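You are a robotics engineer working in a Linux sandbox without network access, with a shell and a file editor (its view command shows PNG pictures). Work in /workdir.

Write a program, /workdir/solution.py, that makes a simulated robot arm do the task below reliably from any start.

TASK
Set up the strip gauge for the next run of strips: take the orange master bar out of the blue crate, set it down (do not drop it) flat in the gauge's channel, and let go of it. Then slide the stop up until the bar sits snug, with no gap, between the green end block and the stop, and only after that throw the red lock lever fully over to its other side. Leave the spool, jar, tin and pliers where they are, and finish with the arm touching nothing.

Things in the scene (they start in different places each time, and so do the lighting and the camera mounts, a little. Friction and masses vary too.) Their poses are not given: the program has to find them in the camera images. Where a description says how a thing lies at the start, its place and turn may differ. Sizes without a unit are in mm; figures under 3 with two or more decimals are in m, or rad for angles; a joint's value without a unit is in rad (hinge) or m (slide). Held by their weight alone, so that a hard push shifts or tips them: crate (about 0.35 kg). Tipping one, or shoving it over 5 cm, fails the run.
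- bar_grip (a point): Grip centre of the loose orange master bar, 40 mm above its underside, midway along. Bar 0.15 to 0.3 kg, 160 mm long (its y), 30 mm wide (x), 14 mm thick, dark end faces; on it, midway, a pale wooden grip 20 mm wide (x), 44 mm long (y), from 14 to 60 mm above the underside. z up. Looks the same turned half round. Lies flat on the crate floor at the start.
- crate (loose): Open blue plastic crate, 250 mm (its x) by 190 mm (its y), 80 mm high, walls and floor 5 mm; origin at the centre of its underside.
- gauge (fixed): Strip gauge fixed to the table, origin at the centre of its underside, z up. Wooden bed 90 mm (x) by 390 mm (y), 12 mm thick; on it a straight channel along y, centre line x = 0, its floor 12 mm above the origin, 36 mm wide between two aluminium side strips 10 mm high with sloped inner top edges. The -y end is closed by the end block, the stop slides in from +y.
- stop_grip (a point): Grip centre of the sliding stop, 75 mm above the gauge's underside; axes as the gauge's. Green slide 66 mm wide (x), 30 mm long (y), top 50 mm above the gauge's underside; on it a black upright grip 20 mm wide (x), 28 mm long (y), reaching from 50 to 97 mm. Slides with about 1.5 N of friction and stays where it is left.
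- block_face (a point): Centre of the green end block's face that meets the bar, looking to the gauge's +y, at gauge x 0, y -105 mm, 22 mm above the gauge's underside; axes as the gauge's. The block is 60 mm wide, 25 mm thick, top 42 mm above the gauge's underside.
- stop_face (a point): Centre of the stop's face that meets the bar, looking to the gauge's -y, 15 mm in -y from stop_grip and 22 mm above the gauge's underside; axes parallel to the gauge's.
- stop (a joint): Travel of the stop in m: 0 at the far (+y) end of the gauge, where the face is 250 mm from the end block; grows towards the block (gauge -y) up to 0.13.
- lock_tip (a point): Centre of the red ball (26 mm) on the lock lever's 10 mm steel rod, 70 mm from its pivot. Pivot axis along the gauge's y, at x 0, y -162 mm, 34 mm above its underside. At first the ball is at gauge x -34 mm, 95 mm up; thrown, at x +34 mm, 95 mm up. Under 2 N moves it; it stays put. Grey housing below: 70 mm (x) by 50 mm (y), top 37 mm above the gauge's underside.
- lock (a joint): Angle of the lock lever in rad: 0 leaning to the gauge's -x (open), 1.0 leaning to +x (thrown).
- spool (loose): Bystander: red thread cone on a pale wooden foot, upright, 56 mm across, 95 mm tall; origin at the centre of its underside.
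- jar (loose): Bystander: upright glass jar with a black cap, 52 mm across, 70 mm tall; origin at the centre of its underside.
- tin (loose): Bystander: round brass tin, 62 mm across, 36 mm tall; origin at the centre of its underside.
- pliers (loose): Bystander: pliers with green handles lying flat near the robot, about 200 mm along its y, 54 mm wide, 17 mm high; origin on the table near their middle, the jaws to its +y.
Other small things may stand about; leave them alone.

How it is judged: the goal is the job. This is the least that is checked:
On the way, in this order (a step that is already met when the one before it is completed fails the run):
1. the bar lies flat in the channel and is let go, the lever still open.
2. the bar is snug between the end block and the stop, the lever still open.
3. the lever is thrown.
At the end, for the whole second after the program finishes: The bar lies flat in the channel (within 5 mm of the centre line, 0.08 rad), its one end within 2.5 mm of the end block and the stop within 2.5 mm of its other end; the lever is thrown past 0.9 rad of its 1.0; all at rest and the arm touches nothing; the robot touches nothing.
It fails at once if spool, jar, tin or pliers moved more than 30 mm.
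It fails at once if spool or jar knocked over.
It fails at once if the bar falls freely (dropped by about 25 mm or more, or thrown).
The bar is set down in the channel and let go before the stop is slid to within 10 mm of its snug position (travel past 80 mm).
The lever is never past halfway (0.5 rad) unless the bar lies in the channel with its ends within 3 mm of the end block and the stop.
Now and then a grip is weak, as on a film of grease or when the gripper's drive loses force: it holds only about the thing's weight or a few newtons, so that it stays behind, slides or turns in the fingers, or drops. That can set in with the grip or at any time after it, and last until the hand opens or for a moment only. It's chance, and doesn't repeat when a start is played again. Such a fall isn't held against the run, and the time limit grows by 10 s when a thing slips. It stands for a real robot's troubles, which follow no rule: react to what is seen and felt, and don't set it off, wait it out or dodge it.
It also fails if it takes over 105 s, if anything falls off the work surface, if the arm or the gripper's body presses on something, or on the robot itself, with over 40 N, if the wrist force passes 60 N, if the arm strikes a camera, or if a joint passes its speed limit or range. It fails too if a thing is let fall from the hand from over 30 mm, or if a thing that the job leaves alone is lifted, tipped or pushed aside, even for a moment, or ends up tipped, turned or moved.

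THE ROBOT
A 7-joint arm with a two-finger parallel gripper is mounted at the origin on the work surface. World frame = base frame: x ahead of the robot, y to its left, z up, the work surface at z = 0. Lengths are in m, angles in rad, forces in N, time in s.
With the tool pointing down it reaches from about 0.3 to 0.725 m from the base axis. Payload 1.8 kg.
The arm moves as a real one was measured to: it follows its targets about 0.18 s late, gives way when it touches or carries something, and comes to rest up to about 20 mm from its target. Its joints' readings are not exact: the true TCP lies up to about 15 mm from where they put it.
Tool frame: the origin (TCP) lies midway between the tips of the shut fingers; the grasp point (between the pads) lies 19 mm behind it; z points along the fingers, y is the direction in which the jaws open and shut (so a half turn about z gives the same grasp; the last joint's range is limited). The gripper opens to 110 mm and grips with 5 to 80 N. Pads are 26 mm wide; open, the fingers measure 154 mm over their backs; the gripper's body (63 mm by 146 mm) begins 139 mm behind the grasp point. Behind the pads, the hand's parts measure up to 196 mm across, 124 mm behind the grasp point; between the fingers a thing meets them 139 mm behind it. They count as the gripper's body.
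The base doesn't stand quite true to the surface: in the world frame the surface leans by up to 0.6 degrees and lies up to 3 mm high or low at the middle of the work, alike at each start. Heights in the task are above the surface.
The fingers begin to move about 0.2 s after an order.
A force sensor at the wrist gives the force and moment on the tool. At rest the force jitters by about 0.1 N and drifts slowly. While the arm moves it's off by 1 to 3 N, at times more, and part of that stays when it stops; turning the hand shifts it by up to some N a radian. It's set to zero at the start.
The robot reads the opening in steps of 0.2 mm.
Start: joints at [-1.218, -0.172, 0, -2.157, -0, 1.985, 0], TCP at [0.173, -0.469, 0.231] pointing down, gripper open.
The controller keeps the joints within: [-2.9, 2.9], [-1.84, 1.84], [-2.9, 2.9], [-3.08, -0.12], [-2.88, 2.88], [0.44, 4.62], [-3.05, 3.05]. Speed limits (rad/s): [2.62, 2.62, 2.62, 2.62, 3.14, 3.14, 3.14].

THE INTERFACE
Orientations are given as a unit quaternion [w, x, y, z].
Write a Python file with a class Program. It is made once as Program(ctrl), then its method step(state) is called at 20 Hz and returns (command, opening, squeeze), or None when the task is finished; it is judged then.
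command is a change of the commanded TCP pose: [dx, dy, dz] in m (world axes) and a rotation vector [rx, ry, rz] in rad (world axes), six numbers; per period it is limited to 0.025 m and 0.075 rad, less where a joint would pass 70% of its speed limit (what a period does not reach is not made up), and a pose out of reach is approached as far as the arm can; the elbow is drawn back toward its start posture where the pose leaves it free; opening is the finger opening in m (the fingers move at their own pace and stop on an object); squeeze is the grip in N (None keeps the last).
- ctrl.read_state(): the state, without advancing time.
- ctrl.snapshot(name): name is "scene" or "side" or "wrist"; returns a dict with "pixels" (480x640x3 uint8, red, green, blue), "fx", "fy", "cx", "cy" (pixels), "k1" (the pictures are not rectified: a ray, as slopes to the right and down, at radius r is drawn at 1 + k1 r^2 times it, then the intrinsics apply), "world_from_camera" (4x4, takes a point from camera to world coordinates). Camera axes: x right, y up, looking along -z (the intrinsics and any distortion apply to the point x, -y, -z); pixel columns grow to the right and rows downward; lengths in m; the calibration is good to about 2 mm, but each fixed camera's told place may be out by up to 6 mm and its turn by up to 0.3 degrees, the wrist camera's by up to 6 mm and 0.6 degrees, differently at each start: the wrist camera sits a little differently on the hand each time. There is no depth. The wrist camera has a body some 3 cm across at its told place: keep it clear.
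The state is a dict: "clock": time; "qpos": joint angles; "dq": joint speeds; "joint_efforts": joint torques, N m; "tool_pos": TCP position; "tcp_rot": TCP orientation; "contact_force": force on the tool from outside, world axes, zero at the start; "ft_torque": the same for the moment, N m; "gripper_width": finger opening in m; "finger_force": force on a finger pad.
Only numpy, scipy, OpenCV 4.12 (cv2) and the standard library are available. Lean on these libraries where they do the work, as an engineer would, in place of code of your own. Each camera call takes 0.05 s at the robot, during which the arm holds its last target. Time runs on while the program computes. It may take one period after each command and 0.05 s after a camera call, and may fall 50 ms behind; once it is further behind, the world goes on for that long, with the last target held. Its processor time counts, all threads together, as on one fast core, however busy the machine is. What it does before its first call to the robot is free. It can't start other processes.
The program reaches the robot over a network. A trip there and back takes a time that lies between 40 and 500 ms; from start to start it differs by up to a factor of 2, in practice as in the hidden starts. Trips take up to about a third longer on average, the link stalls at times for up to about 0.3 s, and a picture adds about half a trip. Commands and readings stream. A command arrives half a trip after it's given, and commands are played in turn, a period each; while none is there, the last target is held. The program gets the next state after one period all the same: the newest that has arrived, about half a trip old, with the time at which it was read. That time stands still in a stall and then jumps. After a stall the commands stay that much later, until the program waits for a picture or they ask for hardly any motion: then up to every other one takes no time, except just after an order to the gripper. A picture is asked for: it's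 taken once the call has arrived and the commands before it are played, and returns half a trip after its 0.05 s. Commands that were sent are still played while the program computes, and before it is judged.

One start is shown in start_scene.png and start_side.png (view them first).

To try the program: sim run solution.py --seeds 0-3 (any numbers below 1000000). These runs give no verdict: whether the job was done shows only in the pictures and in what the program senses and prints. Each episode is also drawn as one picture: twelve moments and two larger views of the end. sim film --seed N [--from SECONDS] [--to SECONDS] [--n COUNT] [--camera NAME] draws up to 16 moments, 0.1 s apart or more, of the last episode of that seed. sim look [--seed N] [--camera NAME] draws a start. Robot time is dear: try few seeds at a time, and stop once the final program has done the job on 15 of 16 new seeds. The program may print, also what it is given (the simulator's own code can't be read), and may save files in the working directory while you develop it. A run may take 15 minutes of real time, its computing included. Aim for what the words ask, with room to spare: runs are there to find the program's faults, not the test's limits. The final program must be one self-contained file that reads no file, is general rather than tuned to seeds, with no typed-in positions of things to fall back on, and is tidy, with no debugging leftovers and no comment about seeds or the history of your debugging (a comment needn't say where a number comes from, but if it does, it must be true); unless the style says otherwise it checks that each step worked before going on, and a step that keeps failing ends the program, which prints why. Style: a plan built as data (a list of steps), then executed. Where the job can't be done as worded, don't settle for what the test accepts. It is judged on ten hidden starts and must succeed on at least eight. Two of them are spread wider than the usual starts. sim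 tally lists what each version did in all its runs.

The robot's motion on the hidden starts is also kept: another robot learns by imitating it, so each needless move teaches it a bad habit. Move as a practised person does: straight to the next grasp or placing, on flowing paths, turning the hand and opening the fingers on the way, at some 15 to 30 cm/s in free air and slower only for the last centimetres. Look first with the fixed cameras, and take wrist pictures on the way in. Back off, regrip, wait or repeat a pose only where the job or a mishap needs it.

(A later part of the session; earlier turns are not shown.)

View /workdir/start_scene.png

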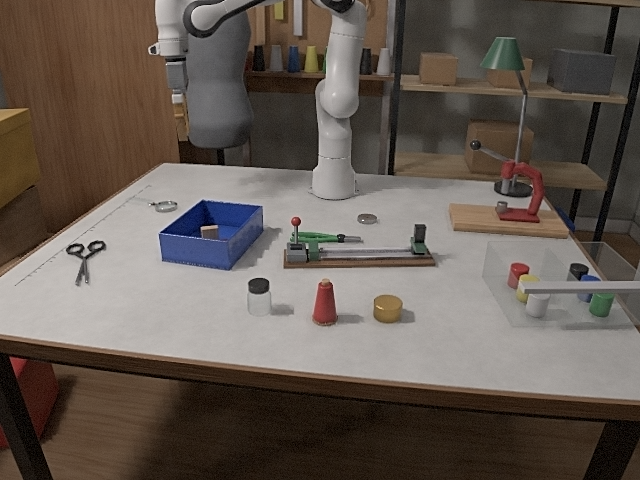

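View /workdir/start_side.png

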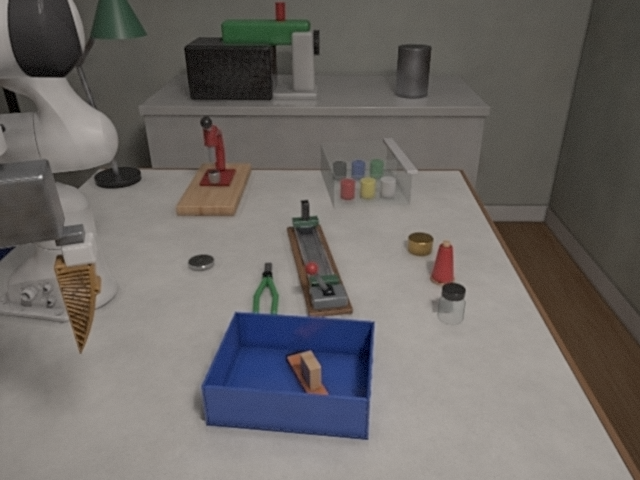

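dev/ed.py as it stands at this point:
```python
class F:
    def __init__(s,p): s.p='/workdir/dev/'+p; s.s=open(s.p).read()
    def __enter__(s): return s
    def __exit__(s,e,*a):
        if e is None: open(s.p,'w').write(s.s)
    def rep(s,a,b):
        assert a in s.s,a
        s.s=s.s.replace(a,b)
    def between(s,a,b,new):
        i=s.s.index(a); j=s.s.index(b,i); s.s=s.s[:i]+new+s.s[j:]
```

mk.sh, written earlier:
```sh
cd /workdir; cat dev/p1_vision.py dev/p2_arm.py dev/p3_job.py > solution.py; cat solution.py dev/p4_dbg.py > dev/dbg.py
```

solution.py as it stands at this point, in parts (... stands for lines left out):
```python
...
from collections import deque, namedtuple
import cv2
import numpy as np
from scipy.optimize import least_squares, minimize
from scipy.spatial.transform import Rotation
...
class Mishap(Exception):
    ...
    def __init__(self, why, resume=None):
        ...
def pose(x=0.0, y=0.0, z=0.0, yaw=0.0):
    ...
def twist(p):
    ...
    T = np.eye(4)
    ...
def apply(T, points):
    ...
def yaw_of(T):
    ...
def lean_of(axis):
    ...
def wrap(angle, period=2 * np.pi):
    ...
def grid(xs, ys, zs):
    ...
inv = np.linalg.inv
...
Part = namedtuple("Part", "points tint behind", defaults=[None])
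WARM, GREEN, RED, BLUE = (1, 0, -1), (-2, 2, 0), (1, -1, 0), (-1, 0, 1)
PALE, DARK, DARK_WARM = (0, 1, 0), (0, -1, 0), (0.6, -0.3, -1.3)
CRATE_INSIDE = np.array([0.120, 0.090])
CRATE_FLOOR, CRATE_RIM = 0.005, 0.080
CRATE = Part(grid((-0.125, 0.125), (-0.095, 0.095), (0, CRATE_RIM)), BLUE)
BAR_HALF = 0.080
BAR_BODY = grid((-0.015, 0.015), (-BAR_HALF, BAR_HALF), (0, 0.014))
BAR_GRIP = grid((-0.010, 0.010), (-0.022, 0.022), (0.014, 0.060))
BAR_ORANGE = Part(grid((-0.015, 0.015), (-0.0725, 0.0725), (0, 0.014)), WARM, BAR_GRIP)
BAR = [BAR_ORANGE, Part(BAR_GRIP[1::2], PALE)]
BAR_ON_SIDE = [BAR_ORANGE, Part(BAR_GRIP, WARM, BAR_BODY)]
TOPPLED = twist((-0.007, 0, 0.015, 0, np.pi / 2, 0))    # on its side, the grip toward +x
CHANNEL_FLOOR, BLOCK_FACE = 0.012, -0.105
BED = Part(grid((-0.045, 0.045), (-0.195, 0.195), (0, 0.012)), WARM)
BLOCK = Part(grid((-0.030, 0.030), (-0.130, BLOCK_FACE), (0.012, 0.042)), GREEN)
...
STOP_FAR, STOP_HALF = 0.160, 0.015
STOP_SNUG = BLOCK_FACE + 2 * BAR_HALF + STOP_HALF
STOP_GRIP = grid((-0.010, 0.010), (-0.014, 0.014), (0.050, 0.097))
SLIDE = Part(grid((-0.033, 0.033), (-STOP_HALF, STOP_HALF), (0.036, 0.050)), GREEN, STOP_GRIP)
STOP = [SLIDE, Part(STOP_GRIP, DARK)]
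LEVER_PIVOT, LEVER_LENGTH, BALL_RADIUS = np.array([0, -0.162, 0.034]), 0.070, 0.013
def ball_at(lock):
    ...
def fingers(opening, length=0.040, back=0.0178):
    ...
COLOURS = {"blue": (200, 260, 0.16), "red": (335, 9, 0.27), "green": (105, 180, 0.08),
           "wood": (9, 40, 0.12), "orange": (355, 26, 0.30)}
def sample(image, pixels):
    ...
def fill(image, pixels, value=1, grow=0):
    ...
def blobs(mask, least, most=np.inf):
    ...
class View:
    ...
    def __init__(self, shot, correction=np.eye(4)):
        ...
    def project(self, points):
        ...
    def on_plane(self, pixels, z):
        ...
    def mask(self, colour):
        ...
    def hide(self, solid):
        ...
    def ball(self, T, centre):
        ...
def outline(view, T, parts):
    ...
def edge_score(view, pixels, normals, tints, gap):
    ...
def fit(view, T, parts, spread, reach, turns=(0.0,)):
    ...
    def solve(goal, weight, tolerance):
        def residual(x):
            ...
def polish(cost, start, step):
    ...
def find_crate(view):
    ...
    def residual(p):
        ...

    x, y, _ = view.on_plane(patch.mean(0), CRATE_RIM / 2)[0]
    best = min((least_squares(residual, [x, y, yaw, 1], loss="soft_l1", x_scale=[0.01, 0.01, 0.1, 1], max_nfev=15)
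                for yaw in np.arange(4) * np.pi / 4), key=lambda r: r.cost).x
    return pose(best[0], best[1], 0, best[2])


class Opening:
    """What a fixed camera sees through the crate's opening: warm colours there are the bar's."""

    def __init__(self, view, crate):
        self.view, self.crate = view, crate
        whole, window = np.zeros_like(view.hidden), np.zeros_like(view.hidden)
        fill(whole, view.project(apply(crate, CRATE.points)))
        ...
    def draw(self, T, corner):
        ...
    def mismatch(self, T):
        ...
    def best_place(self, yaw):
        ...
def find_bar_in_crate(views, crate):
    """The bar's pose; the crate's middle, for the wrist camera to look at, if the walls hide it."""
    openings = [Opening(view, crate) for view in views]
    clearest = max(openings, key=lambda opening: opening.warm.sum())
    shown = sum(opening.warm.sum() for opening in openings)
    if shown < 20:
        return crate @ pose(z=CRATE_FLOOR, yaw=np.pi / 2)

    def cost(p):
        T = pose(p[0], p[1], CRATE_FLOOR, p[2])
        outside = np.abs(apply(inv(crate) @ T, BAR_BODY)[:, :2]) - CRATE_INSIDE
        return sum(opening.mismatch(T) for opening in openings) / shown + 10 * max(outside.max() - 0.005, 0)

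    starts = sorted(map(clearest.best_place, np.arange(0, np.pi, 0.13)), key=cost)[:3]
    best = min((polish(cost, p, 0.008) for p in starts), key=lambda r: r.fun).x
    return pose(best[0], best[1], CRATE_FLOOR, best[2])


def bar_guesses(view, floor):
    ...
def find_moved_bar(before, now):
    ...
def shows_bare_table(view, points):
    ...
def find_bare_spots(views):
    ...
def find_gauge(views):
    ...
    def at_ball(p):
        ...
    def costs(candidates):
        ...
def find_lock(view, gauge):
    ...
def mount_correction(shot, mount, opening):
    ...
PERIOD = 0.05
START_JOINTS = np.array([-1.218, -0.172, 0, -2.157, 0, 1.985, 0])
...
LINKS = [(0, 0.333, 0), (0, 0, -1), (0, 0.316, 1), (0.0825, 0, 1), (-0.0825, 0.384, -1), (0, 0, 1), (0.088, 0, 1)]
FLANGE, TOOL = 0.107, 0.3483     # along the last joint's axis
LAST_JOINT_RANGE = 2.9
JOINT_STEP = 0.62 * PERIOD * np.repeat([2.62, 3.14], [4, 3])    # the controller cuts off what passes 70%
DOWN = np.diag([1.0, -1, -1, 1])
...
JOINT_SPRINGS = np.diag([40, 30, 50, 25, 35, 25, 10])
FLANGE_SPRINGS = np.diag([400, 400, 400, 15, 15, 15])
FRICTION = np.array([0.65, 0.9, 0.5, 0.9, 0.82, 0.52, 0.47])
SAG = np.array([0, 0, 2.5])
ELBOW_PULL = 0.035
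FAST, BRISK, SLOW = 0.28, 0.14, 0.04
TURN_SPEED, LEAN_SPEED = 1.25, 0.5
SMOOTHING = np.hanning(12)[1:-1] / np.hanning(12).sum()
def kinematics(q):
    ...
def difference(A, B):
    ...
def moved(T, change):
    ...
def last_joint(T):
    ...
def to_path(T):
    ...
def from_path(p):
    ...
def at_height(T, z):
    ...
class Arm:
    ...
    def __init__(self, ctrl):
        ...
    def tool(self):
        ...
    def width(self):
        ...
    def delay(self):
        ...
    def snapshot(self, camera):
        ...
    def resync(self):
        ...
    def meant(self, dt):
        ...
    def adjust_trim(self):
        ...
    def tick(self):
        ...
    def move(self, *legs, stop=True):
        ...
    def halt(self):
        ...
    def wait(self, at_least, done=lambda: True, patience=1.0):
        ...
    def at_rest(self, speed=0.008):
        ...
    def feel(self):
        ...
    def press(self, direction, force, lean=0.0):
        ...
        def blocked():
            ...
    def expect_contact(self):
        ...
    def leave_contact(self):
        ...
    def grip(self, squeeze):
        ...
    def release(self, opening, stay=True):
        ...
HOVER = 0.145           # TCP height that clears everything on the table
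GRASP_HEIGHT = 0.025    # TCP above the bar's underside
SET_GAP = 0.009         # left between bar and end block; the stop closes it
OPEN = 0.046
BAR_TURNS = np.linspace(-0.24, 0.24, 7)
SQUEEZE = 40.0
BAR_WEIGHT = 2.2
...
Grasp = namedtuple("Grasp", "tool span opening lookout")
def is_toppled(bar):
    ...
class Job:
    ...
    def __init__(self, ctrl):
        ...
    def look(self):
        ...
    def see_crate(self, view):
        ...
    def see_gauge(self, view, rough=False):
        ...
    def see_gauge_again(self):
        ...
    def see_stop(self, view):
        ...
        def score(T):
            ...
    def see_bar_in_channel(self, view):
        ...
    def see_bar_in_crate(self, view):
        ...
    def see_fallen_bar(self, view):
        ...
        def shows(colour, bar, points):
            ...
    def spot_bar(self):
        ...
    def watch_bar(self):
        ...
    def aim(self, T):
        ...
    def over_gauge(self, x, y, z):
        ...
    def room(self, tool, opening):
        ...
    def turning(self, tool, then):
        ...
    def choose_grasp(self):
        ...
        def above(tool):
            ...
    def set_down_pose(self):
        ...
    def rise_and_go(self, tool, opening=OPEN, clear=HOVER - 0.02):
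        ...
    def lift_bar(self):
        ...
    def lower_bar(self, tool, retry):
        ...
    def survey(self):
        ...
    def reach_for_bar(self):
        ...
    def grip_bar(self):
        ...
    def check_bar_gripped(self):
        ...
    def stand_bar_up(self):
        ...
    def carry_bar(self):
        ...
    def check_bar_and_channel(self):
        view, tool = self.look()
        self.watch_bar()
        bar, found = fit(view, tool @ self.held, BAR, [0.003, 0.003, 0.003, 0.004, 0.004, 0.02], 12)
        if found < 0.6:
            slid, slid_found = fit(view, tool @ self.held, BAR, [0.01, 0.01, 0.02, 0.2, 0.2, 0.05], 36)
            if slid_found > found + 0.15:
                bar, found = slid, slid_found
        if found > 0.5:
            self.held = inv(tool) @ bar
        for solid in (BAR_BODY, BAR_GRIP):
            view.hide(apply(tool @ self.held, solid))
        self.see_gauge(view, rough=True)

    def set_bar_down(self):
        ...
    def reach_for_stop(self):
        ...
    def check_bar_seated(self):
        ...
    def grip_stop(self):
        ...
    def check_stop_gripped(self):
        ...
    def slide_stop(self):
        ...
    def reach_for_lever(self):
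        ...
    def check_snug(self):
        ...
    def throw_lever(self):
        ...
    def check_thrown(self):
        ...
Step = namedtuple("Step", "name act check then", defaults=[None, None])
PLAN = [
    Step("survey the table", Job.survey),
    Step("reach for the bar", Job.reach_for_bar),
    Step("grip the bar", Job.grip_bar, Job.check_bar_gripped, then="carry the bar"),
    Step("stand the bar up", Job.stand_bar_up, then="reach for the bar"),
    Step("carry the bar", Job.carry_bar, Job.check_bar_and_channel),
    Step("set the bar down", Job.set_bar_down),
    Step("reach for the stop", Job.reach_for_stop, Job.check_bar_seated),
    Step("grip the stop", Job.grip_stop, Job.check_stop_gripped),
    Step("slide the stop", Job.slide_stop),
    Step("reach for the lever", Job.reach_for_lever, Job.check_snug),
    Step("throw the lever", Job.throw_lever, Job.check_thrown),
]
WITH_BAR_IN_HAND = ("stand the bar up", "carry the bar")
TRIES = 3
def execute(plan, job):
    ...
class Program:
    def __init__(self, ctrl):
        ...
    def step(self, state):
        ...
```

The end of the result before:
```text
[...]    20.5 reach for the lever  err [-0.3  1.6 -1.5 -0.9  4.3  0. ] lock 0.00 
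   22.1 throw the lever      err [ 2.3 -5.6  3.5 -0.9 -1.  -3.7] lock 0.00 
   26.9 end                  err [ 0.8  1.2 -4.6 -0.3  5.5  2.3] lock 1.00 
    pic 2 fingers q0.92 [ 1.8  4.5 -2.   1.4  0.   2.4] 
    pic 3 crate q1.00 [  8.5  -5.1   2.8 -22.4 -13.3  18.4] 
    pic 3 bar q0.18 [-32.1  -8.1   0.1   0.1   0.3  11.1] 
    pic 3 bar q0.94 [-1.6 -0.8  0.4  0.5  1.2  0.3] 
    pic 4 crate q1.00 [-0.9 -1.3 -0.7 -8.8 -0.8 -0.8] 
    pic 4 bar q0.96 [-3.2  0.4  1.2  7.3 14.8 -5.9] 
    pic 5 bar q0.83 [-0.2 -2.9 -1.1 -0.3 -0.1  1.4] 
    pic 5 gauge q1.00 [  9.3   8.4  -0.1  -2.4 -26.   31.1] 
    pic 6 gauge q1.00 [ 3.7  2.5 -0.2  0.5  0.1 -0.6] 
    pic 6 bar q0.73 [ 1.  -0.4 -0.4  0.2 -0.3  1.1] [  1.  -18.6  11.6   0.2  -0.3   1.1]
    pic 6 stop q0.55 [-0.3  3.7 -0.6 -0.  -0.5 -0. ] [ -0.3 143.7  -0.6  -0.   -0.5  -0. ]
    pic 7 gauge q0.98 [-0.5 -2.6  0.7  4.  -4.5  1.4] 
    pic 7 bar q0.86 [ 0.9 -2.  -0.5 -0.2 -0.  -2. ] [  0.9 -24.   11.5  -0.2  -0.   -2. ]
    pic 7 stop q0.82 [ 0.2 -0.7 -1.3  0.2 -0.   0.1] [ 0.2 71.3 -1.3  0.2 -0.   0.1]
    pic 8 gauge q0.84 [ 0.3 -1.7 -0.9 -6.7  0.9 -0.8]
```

```bash
cd /workdir; python3 dev/an.py 900971 | head -70
```

View /workdir/pics/w.png

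```text
900971 delay 0.4182857142857143
    0.0 survey the table     err [-0.7  1.5 -1.6  3.3  1.2  0.2] lock 0.00 
    0.9 reach for the bar    err [-0.7  1.5 -1.6  3.3  1.2  0.2] lock 0.00 
    3.5 grip the bar         err [ 0.9  4.6 -1.4 -1.6 -1.5  4.4] lock 0.00 
    5.7 carry the bar        err [-0.3  0.7 -1.   0.8  0.3 -1. ] lock 0.00 [    3.      0.     25.      0.     -0.  -3141.6]
    8.8 set the bar down     err [-1.5 -1.1 -6.1  0.5  6.1 -4.3] lock 0.00 [   3.2   -0.3   23.    -0.3   -0.7 3116.3]
   10.8 reach for the stop   err [ 0.3  0.1  7.4 -3.2 -2.6  1.1] lock 0.00 
   13.3 grip the stop        err [-1.   1.2  1.1 -1.8 -1.8 10.8] lock 0.00 
   15.0 slide the stop       err [-0.9  0.4 -1.6 -0.8  4.3 -0.8] lock 0.00 
   17.1 reach for the lever  err [-0.4 -1.  -1.6 -2.4  5.4 -1.5] lock 0.00 
   18.6 throw the lever      err [ 1.7 -4.9  3.4 -0.7  0.5 -5.3] lock 0.00 
   23.4 end                  err [ 0.3  1.4 -4.7 -0.2  7.2  1.6] lock 1.00 
    pic 2 fingers q0.92 [ 1.8  4.5 -2.   1.4  0.   2.4] 
    pic 3 crate q1.00 [  8.2  -4.    3.  -27.   -8.8  19.1] 
    pic 3 bar q0.96 [  0.3  -7.4   0.5  -0.4  -0.1 159.1] 
    pic 4 bar q0.60 [-0.2 -0.3  2.  -0.5 -0.2 25.3] 
    pic 4 bar q0.55 [ -0.1   0.1   1.8 -49.2  -5.9  14.7] 
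    pic 4 gauge q0.69 [  7.6   8.6   2.4   2.6 -25.4  30.7] 
    pic 5 gauge q1.00 [ 5.4  1.5 -1.6 -0.6  0.5 -0.3] 
    pic 5 bar q0.94 [  0.9   0.4  -0.2   0.2  -1.  -27.7] [  0.9 -17.4  11.8   0.2  -1.  -27.7]
    pic 5 stop q0.71 [-0.1  0.6 -0.3  0.1 -0.1 -0.1] [ -0.1 140.6  -0.3   0.1  -0.1  -0.1]
    pic 6 gauge q0.98 [ 1.3 -2.  -0.1  2.9 -5.3  1.7] 
    pic 6 bar q0.89 [  2.3  -1.3  -0.6  -0.4   0.1 -12.6] [  2.3 -23.8  11.4  -0.4   0.1 -12.6]
    pic 6 stop q0.84 [ 0.3 -0.6 -1.4  0.2  0.1  0. ] [ 0.3 71.4 -1.4  0.2  0.1  0. ]
    pic 7 gauge q0.85 [ 0.3 -1.8 -0.9 -8.2  0.2 -0.4]
```

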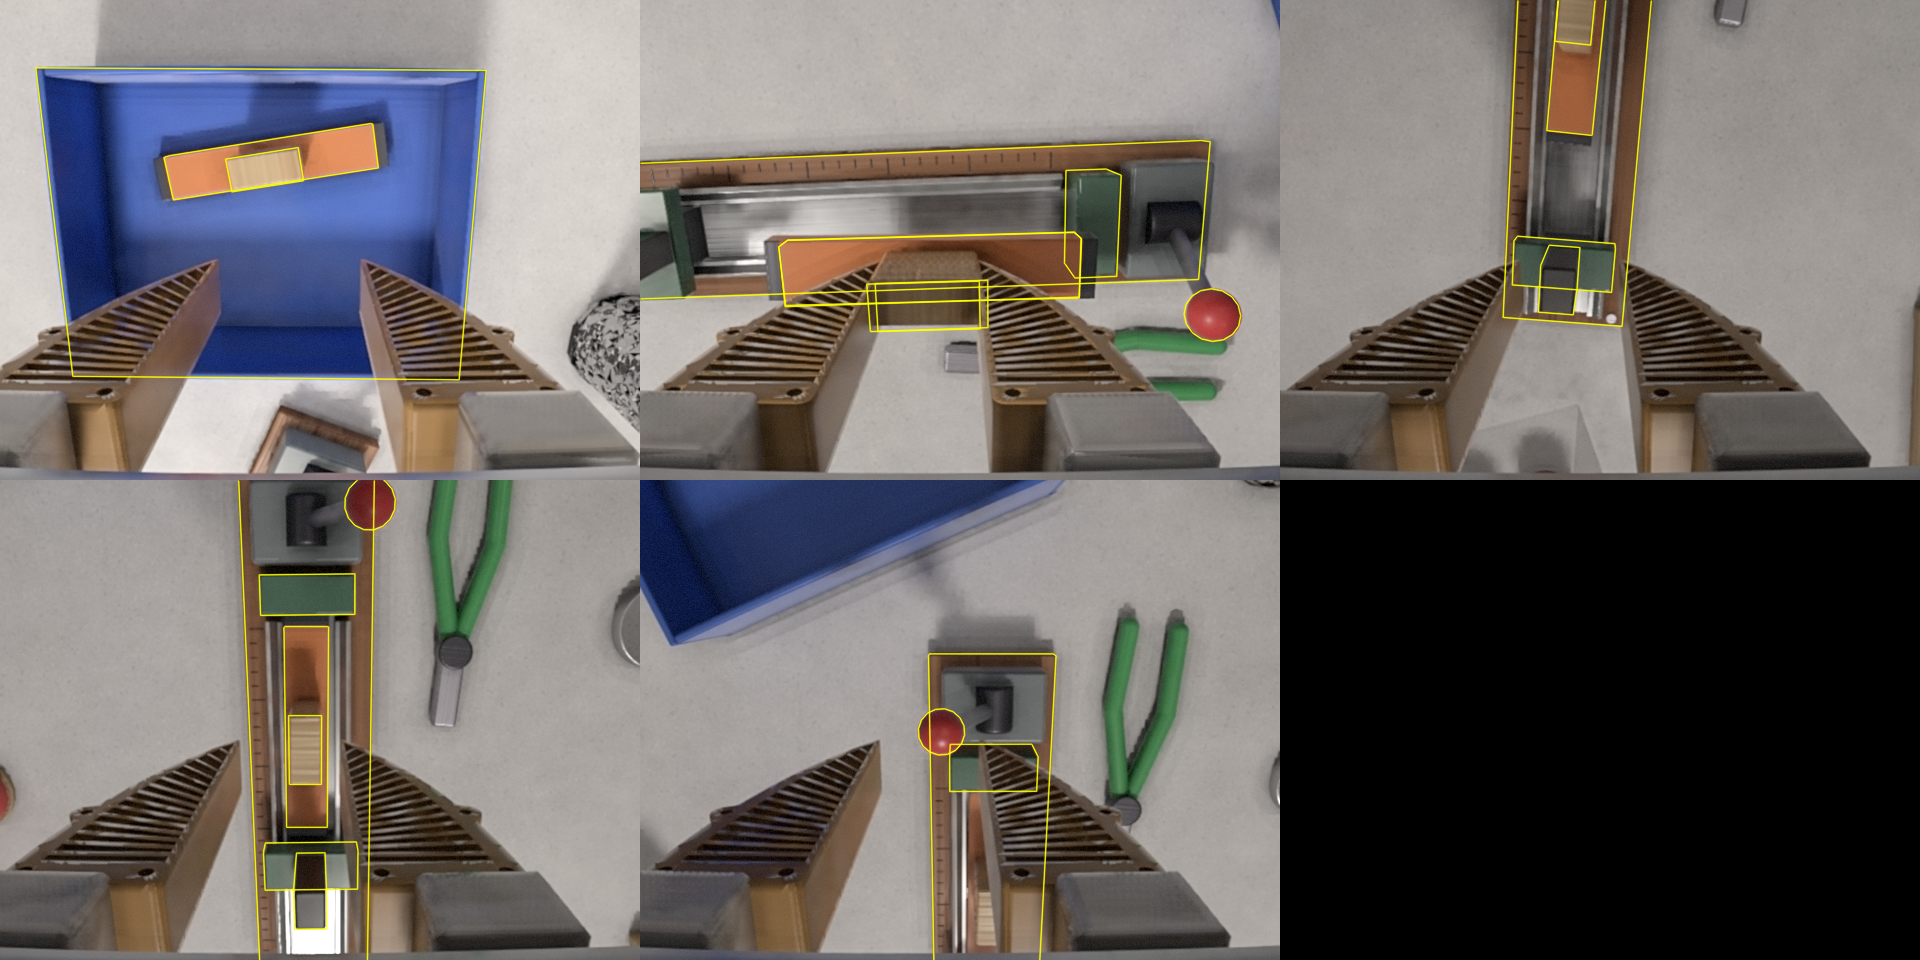

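```bash
cd /workdir; for f in data/r*.pkl; do id=$(basename $f .pkl); python3 dev/an.py ${id#r} 2>/dev/null | awk -v id=$id '/set the bar down/{s=$0} /pic .* bar .*\] \[/{if(!b)b=$0} END{print id, substr(s,index(s,"lock")+9), "|", substr(b,index(b,"] [")+1)}'; done; cat dev/an.py | head -50
```

```text
r101579  [  -4.1   -0.4   24.    79.4  -26.4 3139.8] |  [   0.5  -17.5   13.    -1.9   -0.1 3114. ]
r167755  [    2.4    -0.1    25.6     0.1     0.2 -1572.7] |  [  0.5 -18.   12.    0.3  -0.8  -2.9]
r171168  [   1.8    0.    17.3  -32.6   10.7 3132.9] |  [  2.2 -17.2  12.4   0.5  -1.   -9.6]
r228147  [   -1.6     0.4    26.1    -1.1     1.1 -1574.5] |  [  0.6 -18.   11.4   0.3  -1.3 -32.7]
r258789  [   -2.     -0.1    25.9    -1.1     1.1 -1576.4] |  [  1.1 -18.3  11.7   0.7  -1.2 -27.6]
r289711  [    1.1     0.1    23.8     0.4    -0.5 -1573.4] |  [  2.2 -17.8  10.1   0.   -0.9 -11.4]
r324033  | 
r326746  [   -2.5    -0.2    22.4    -1.      0.9 -1576.4] |  [  2.6 -18.2  11.8   0.4   0.6  -0.4]
r371035  [  -1.8   -0.    21.4    0.4    0.8 1569.9] |  [   2.4  -18.    11.4   -0.6   -0.1 3138.1]
r420261  | 
r421169  [   0.9   -0.    24.3   -0.2   -0.8 1568.3] |  [  0.4 -17.3  11.9   0.3  -1.5 -21.5]
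r431790  [    1.3    -0.3    24.8     0.4    -0.3 -1571. ] |  [  1.8 -18.8  12.3   0.2   1.    1.8]
r447166  [  -3.7    0.1   22.3   77.    -5.  3135.8] |  [   1.3  -18.8   14.6   -1.5   -1.  3130.3]
r456525  [   -1.5    -0.     25.8   -18.     18.1 -1569.8] |  [ -2.2 -20.5  10.4  -3.1  -4.2  -9.8]
r506776  | 
r528784  | 
r605536  [  -1.7    0.    22.4    0.7    0.6 1567. ] |  [  1.  -17.2  11.6   0.1  -0.1 -13.7]
r612896  [    1.6     0.3    24.5     1.1    -1.  -1575.5] |  [ -0.1 -18.5  12.1   0.4  -1.6 -24.3]
r627742  [   -1.4    -0.     24.9    -1.4     0.7 -1572.5] |  [  0.1 -18.4  12.9   0.8  -1.1 -24.2]
r651497  [  -2.4    0.    21.2    1.3    1.4 1569.1] |  [   2.7  -21.6   11.6    0.4   -0.2 3140.9]
r657164  [ 0.6  1.  17.5  2.1 24.7 -4.5] |  [  1.1 -18.9  14.5   0.7  -1.2 -17.4]
r6787  [  -1.1    0.1   24.2    1.1    0.6 1569.2] |  [   0.7  -16.9    9.    -2.2    0.1 3107.4]
r788708  [    4.9    -0.1    22.9    -1.1     1.3 -1576.9] |  [  1.6 -18.1  12.6   0.2   1.2   8.7]
r828521  [-3.2 -0.7 16.8  0.1  0.5 -2.8] |  [  1.4 -15.8  14.5   1.   -0.9  -8.9]
r860911  [  -2.9   -0.2   26.1   -0.3   -0.2 1569.3] |  [  1.  -18.6  11.6   0.2  -0.3   1.1]
r900971  [   3.2   -0.3   23.    -0.3   -0.7 3116.3] |  [  0.9 -17.4  11.8   0.2  -1.  -27.7]
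r919399  [  -41.3     2.9    19.1   -42.3 -1098.3   -26.5] |  [  1.2 -11.9  13.2  -0.4   1.7   0.5]
r933564  [   -2.5    -0.2    24.1    -1.3     1.3 -1574. ] |  [  2.4 -18.6  11.7   0.4  -0.4  -4.8]
r951316  | 
r971424  [  -0.5    0.1   18.2    1.7    1.6 1566.8] |  [   2.1  -18.    11.2   -1.4   -0.9 3132.1]
import sys,pickle
sys.path.insert(0,'/workdir')
from solution import *
from plot import plot
np.set_printoptions(precision=1,suppress=True,linewidth=200)
def six(T): return np.r_[T[:3,3],cv2.Rodrigues(T[:3,:3].copy())[0][:,0]]*1e3
def analyse(name,verbose=True):
    d=pickle.load(open('data/r%s.pkl'%name,'rb')); L=d['log']
    t=np.array([l[0]['clock'] for l in L]); th=np.array([l[1][0] for l in L]); pts=np.array([l[1][1] for l in L])
    E=[]
    for l,c in zip(L,t):
        T=pose(*l[0]['tool_pos']); T[:3,:3]=Rotation.from_quat(l[0]['tcp_rot'],scalar_first=True).as_matrix()
        E.append(difference(T,from_path(np.array([np.interp(c-d['delay'],th,x) for x in pts.T]))))
    E=np.array(E); print(name,'delay',d['delay'])
    for n,i,c,k in d['ev']: print('  %5.1f %-20s err'%(c,n),E[min(i,len(E)-1)]*1e3,'lock %.2f'%k['lock'], six(k['held']@DOWN) if n in('carry the bar','set the bar down') else '')
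    G=None
    for i,n,T0,T,q,vp,P in d['fits']:
        if n=='gauge': G=T
        print('    pic',i,n,'q%.2f'%q,six(inv(T0)@T),six(inv(G)@T) if G is not None and n in('bar','stop') else '')
    P=np.array([l[0]['tool_pos'] for l in L])
    plot([('pos',t,P),('speed',t,np.r_[0,np.linalg.norm(np.diff(P,axis=0),axis=1)/np.maximum(np.diff(t),.05)]),('err mm',t,np.clip(E[:,:3]*1e3,-12,12)),('rot err',t,np.clip(E[:,3:],-.04,.04)),('trim',t,[l[2][:3]*1e3 for l in L]),('F',t,[l[0]['contact_force'] for l in L]),('width, finger force',t,[(l[0]['gripper_width']*1e3,l[0]['finger_force'],l[4]*1e3) for l in L])],'pics/p.png',h=190)
    ims=[]
    for k,(c,p,st,_) in enumerate(d['pics']):
        if k<3: continue
        im=p['pixels'][...,::-1].copy(); v=View(p)
        for i,n,T0,T,q,vp,P in d['fits']:
            if i==k:
                v.from_world=inv(vp)
                for x in P: cv2.polylines(im,[cv2.convexHull((np.clip(v.project(apply(T,x)),-1e3,1e3)*16).astype(np.int32))],True,(0,255,255) if q>.5 else (0,0,255),1,cv2.LINE_AA,4)
        ims.append(im)
    ims+=[ims[0]*0]*(-len(ims)%3)
    cv2.imwrite('pics/w.png',np.vstack([np.hstack(ims[i:i+3]) for i in range(0,len(ims),3)]))
if __name__=='__main__':
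    for n in sys.argv[1:]: analyse(n)
```

```bash
cd /workdir/dev; python3 - <<'E'
from ed import F
with F('p3_job.py') as f:
    f.rep("[0.003, 0.003, 0.003, 0.004, 0.004, 0.02], 12)","[0.003] * 3 + [0.004] * 3, 12)")
with F('p1_vision.py') as f:
    f.rep('class Opening:','class CrateView:')
    f.rep('''    openings = [Opening(view, crate) for view in views]
    clearest = max(openings, key=lambda opening: opening.warm.sum())
    shown = sum(opening.warm.sum() for opening in openings)''','''    looks = [CrateView(view, crate) for view in views]
    clearest = max(looks, key=lambda look: look.warm.sum())
    shown = sum(look.warm.sum() for look in looks)''')
    f.rep('sum(opening.mismatch(T) for opening in openings)','sum(look.mismatch(T) for look in looks)')
E
cd ..; sh dev/mk.sh; awk 'length>120' solution.py; sim run solution.py --seeds 300-307
```

```text
seed 300: ran (23.85 s, 0.62 s of it while the program computed)
  peaks (forces smoothed over 0.04 s; joint_speed as a share of its limit): {'wrist_N': 7.61, 'joint_speed': 0.37}
  printed:
    Done: the bar lies snug in the channel and the lever is thrown.
seed 301: ran (25.36 s, 0.55 s of it while the program computed)
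  peaks (forces smoothed over 0.04 s; joint_speed as a share of its limit): {'wrist_N': 8.57, 'joint_speed': 0.43}
  printed:
    Done: the bar lies snug in the channel and the lever is thrown.
seed 302: ran (26.01 s, 0.41 s of it while the program computed)
  peaks (forces smoothed over 0.04 s; joint_speed as a share of its limit): {'wrist_N': 7.66, 'joint_speed': 0.29}
  printed:
    Done: the bar lies snug in the channel and the lever is thrown.
seed 303: ran (26.19 s, 0.53 s of it while the program computed)
  peaks (forces smoothed over 0.04 s; joint_speed as a share of its limit): {'wrist_N': 7.85, 'joint_speed': 0.24}
  printed:
    Done: the bar lies snug in the channel and the lever is thrown.
seed 304: ran (28.95 s, 0.51 s of it while the program computed)
  peaks (forces smoothed over 0.04 s; joint_speed as a share of its limit): {'wrist_N': 7.44, 'joint_speed': 0.31}
  printed:
    'carry the bar': the bar slipped from the fingers; next: 'reach for the bar'.
    Done: the bar lies snug in the channel and the lever is thrown.
seed 305: ran (25.49 s, 0.47 s of it while the program computed)
  peaks (forces smoothed over 0.04 s; joint_speed as a share of its limit): {'wrist_N': 10.25, 'joint_speed': 0.21}
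  printed:
    Done: the bar lies snug in the channel and the lever is thrown.
seed 306: ran (24.65 s, 0.47 s of it while the program computed)
  peaks (forces smoothed over 0.04 s; joint_speed as a share of its limit): {'wrist_N': 10.79, 'joint_speed': 0.39}
  printed:
    Done: the bar lies snug in the channel and the lever is thrown.
seed 307: ran (24.57 s, 0.56 s of it while the program computed)
  peaks (forces smoothed over 0.04 s; joint_speed as a share of its limit): {'wrist_N': 8.22, 'joint_speed': 0.24}
  printed:
    Done: the bar lies snug in the channel and the lever is thrown.
seed 300 drawn, picture: /workdir/pics/film_69_300.png
seed 301 drawn, picture: /workdir/pics/film_69_301.png
seed 302 drawn, picture: /workdir/pics/film_69_302.png
seed 303 drawn, picture: /workdir/pics/film_69_303.png
seed 304 drawn, picture: /workdir/pics/film_69_304.png
seed 305 drawn, picture: /workdir/pics/film_69_305.png
seed 306 drawn, picture: /workdir/pics/film_69_306.png
seed 307 drawn, picture: /workdir/pics/film_69_307.png
8 run
```

```bash
cd /workdir; sim run solution.py --seeds 308-315 | grep -v drawn; python3 - <<'E'
import cv2,glob,numpy as np,os
ims=[]
for s in range(300,316):
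    f=max(glob.glob(f'pics/film_*_{s}.png'),key=os.path.getmtime); im=cv2.imread(f)
    t=np.hstack([im[775:1125,170:430],im[775:1125,760:1100]]); cv2.putText(t,str(s),(5,20),0,.7,(0,255,255),2); ims.append(t)
cv2.imwrite('pics/ends.png',np.vstack([np.hstack(ims[i:i+4]) for i in range(0,16,4)]))
E
sim tally solution.py | tail -12
```

View /workdir/pics/ends.png

```text
seed 308: ran (25.3 s, 0.55 s of it while the program computed)
  peaks (forces smoothed over 0.04 s; joint_speed as a share of its limit): {'wrist_N': 7.48, 'joint_speed': 0.49}
  printed:
    Done: the bar lies snug in the channel and the lever is thrown.
seed 309: ran (25.03 s, 0.47 s of it while the program computed)
  peaks (forces smoothed over 0.04 s; joint_speed as a share of its limit): {'wrist_N': 7.68, 'joint_speed': 0.52}
  printed:
    Done: the bar lies snug in the channel and the lever is thrown.
seed 310: ran (24.87 s, 0.6 s of it while the program computed)
  peaks (forces smoothed over 0.04 s; joint_speed as a share of its limit): {'wrist_N': 7.98, 'joint_speed': 0.24}
  printed:
    Done: the bar lies snug in the channel and the lever is thrown.
seed 311: ran (26.87 s, 0.54 s of it while the program computed)
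  peaks (forces smoothed over 0.04 s; joint_speed as a share of its limit): {'wrist_N': 10.03, 'joint_speed': 0.45}
  printed:
    Done: the bar lies snug in the channel and the lever is thrown.
seed 312: ran (24.63 s, 0.56 s of it while the program computed)
  peaks (forces smoothed over 0.04 s; joint_speed as a share of its limit): {'wrist_N': 9.33, 'joint_speed': 0.26}
  printed:
    Done: the bar lies snug in the channel and the lever is thrown.
seed 313: ran (24.37 s, 0.58 s of it while the program computed)
  peaks (forces smoothed over 0.04 s; joint_speed as a share of its limit): {'wrist_N': 7.37, 'joint_speed': 0.32}
  printed:
    Done: the bar lies snug in the channel and the lever is thrown.
seed 314: ran (23.94 s, 0.53 s of it while the program computed)
  peaks (forces smoothed over 0.04 s; joint_speed as a share of its limit): {'wrist_N': 8.35, 'joint_speed': 0.54}
  printed:
    Done: the bar lies snug in the channel and the lever is thrown.
seed 315: ran (25.77 s, 0.44 s of it while the program computed)
  peaks (forces smoothed over 0.04 s; joint_speed as a share of its limit): {'wrist_N': 8.64, 'joint_speed': 0.26}
  printed:
    Done: the bar lies snug in the channel and the lever is thrown.
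8 run
version 11, dev/inj_12.py: 1 runs, on seeds 12; peak wrist force 8 N, highest fall 26 mm, largest shift of a thing to be left alone 1 mm
version 12, dev/inj_15.py: 1 runs, on seeds 15; peak wrist force 4 N, highest fall 84 mm, largest shift of a thing to be left alone 11 mm
version 13, dev/inj_15.py: 1 runs, on seeds 15; peak wrist force 12 N, highest fall 107 mm, largest shift of a thing to be left alone 12 mm
version 14, dev/inj_21.py: 1 runs, on seeds 21; peak wrist force 3 N, highest fall 35 mm, largest shift of a thing to be left alone 1 mm
version 15, dev/inj_22.py: 1 runs, on seeds 22; peak wrist force 9 N, highest fall 96 mm, largest shift of a thing to be left alone 0 mm
version 16, dev/inj_15.py: 1 runs, on seeds 15; peak wrist force 8 N, highest fall 107 mm, largest shift of a thing to be left alone 12 mm
version 17, dev/inj_22.py: 1 runs, on seeds 22; peak wrist force 8 N, highest fall 50 mm, largest shift of a thing to be left alone 0 mm
version 18, solution.py: 16 runs, on seeds 200-215; peak wrist force 11 N, highest fall 0 mm, largest shift of a thing to be left alone 0 mm
version 19, solution.py: 4 runs, on seeds 212,216-218; peak wrist force 11 N, highest fall 0 mm, largest shift of a thing to be left alone 0 mm
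version 20, dev/dbg.py: 1 runs, on seeds 216; peak wrist force 10 N, highest fall 0 mm, largest shift of a thing to be left alone 0 mm
version 21, dev/hid.py: 1 runs, on seeds 216; peak wrist force 11 N, highest fall 0 mm, largest shift of a thing to be left alone 0 mm
version 22, solution.py as it stands: 16 runs, on seeds 300-315; peak wrist force 11 N, highest fall 0 mm, largest shift of a thing to be left alone 0 mm
```

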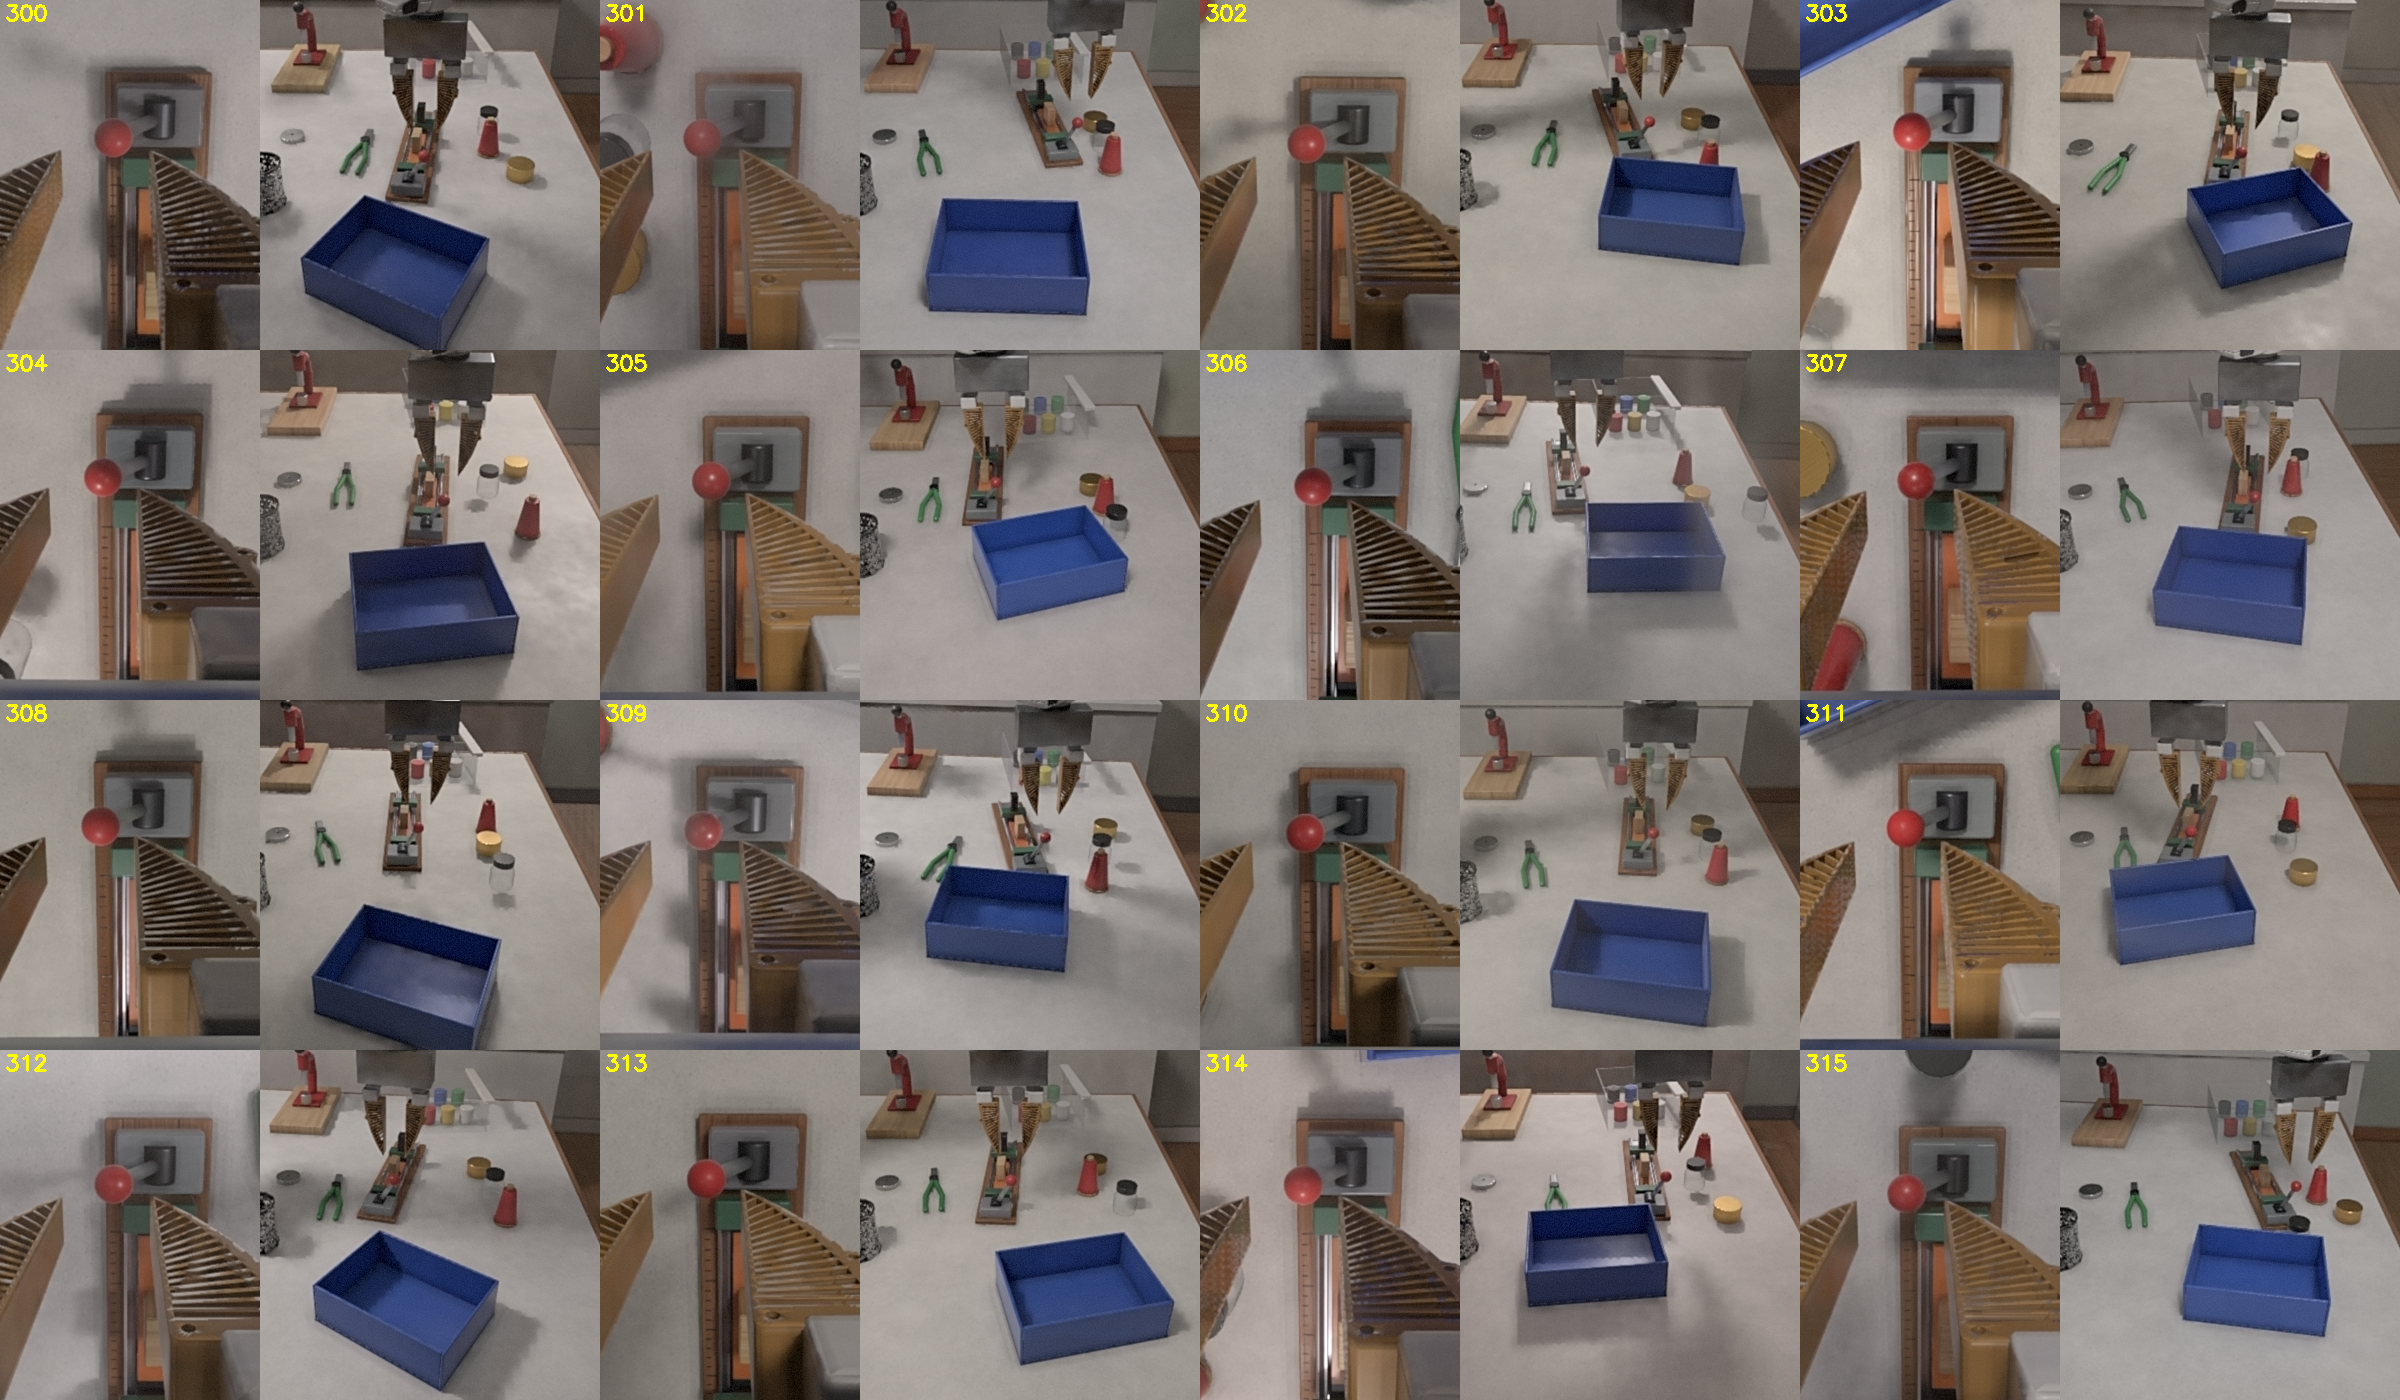

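```bash
cd /workdir; grep -n -i -E "seed|debug|pickle|open\(|TODO|import " solution.py; grep -n "print(" solution.py; wc -l solution.py; python3 -m pyflakes solution.py 2>&1 | head -3; python3 -c "import solution"
```

```text
7:from collections import deque, namedtuple
9:import cv2
10:import numpy as np
11:from scipy.optimize import least_squares, minimize
12:from scipy.spatial.transform import Rotation
1097:                print(f"Giving up: '{step.name}' failed {TRIES} times: {mishap}.")
1099:            print(f"'{step.name}': {mishap}; next: '{names[index]}'.")
1100:    print("Done: the bar lies snug in the channel and the lever is thrown.")
1108 solution.py
```

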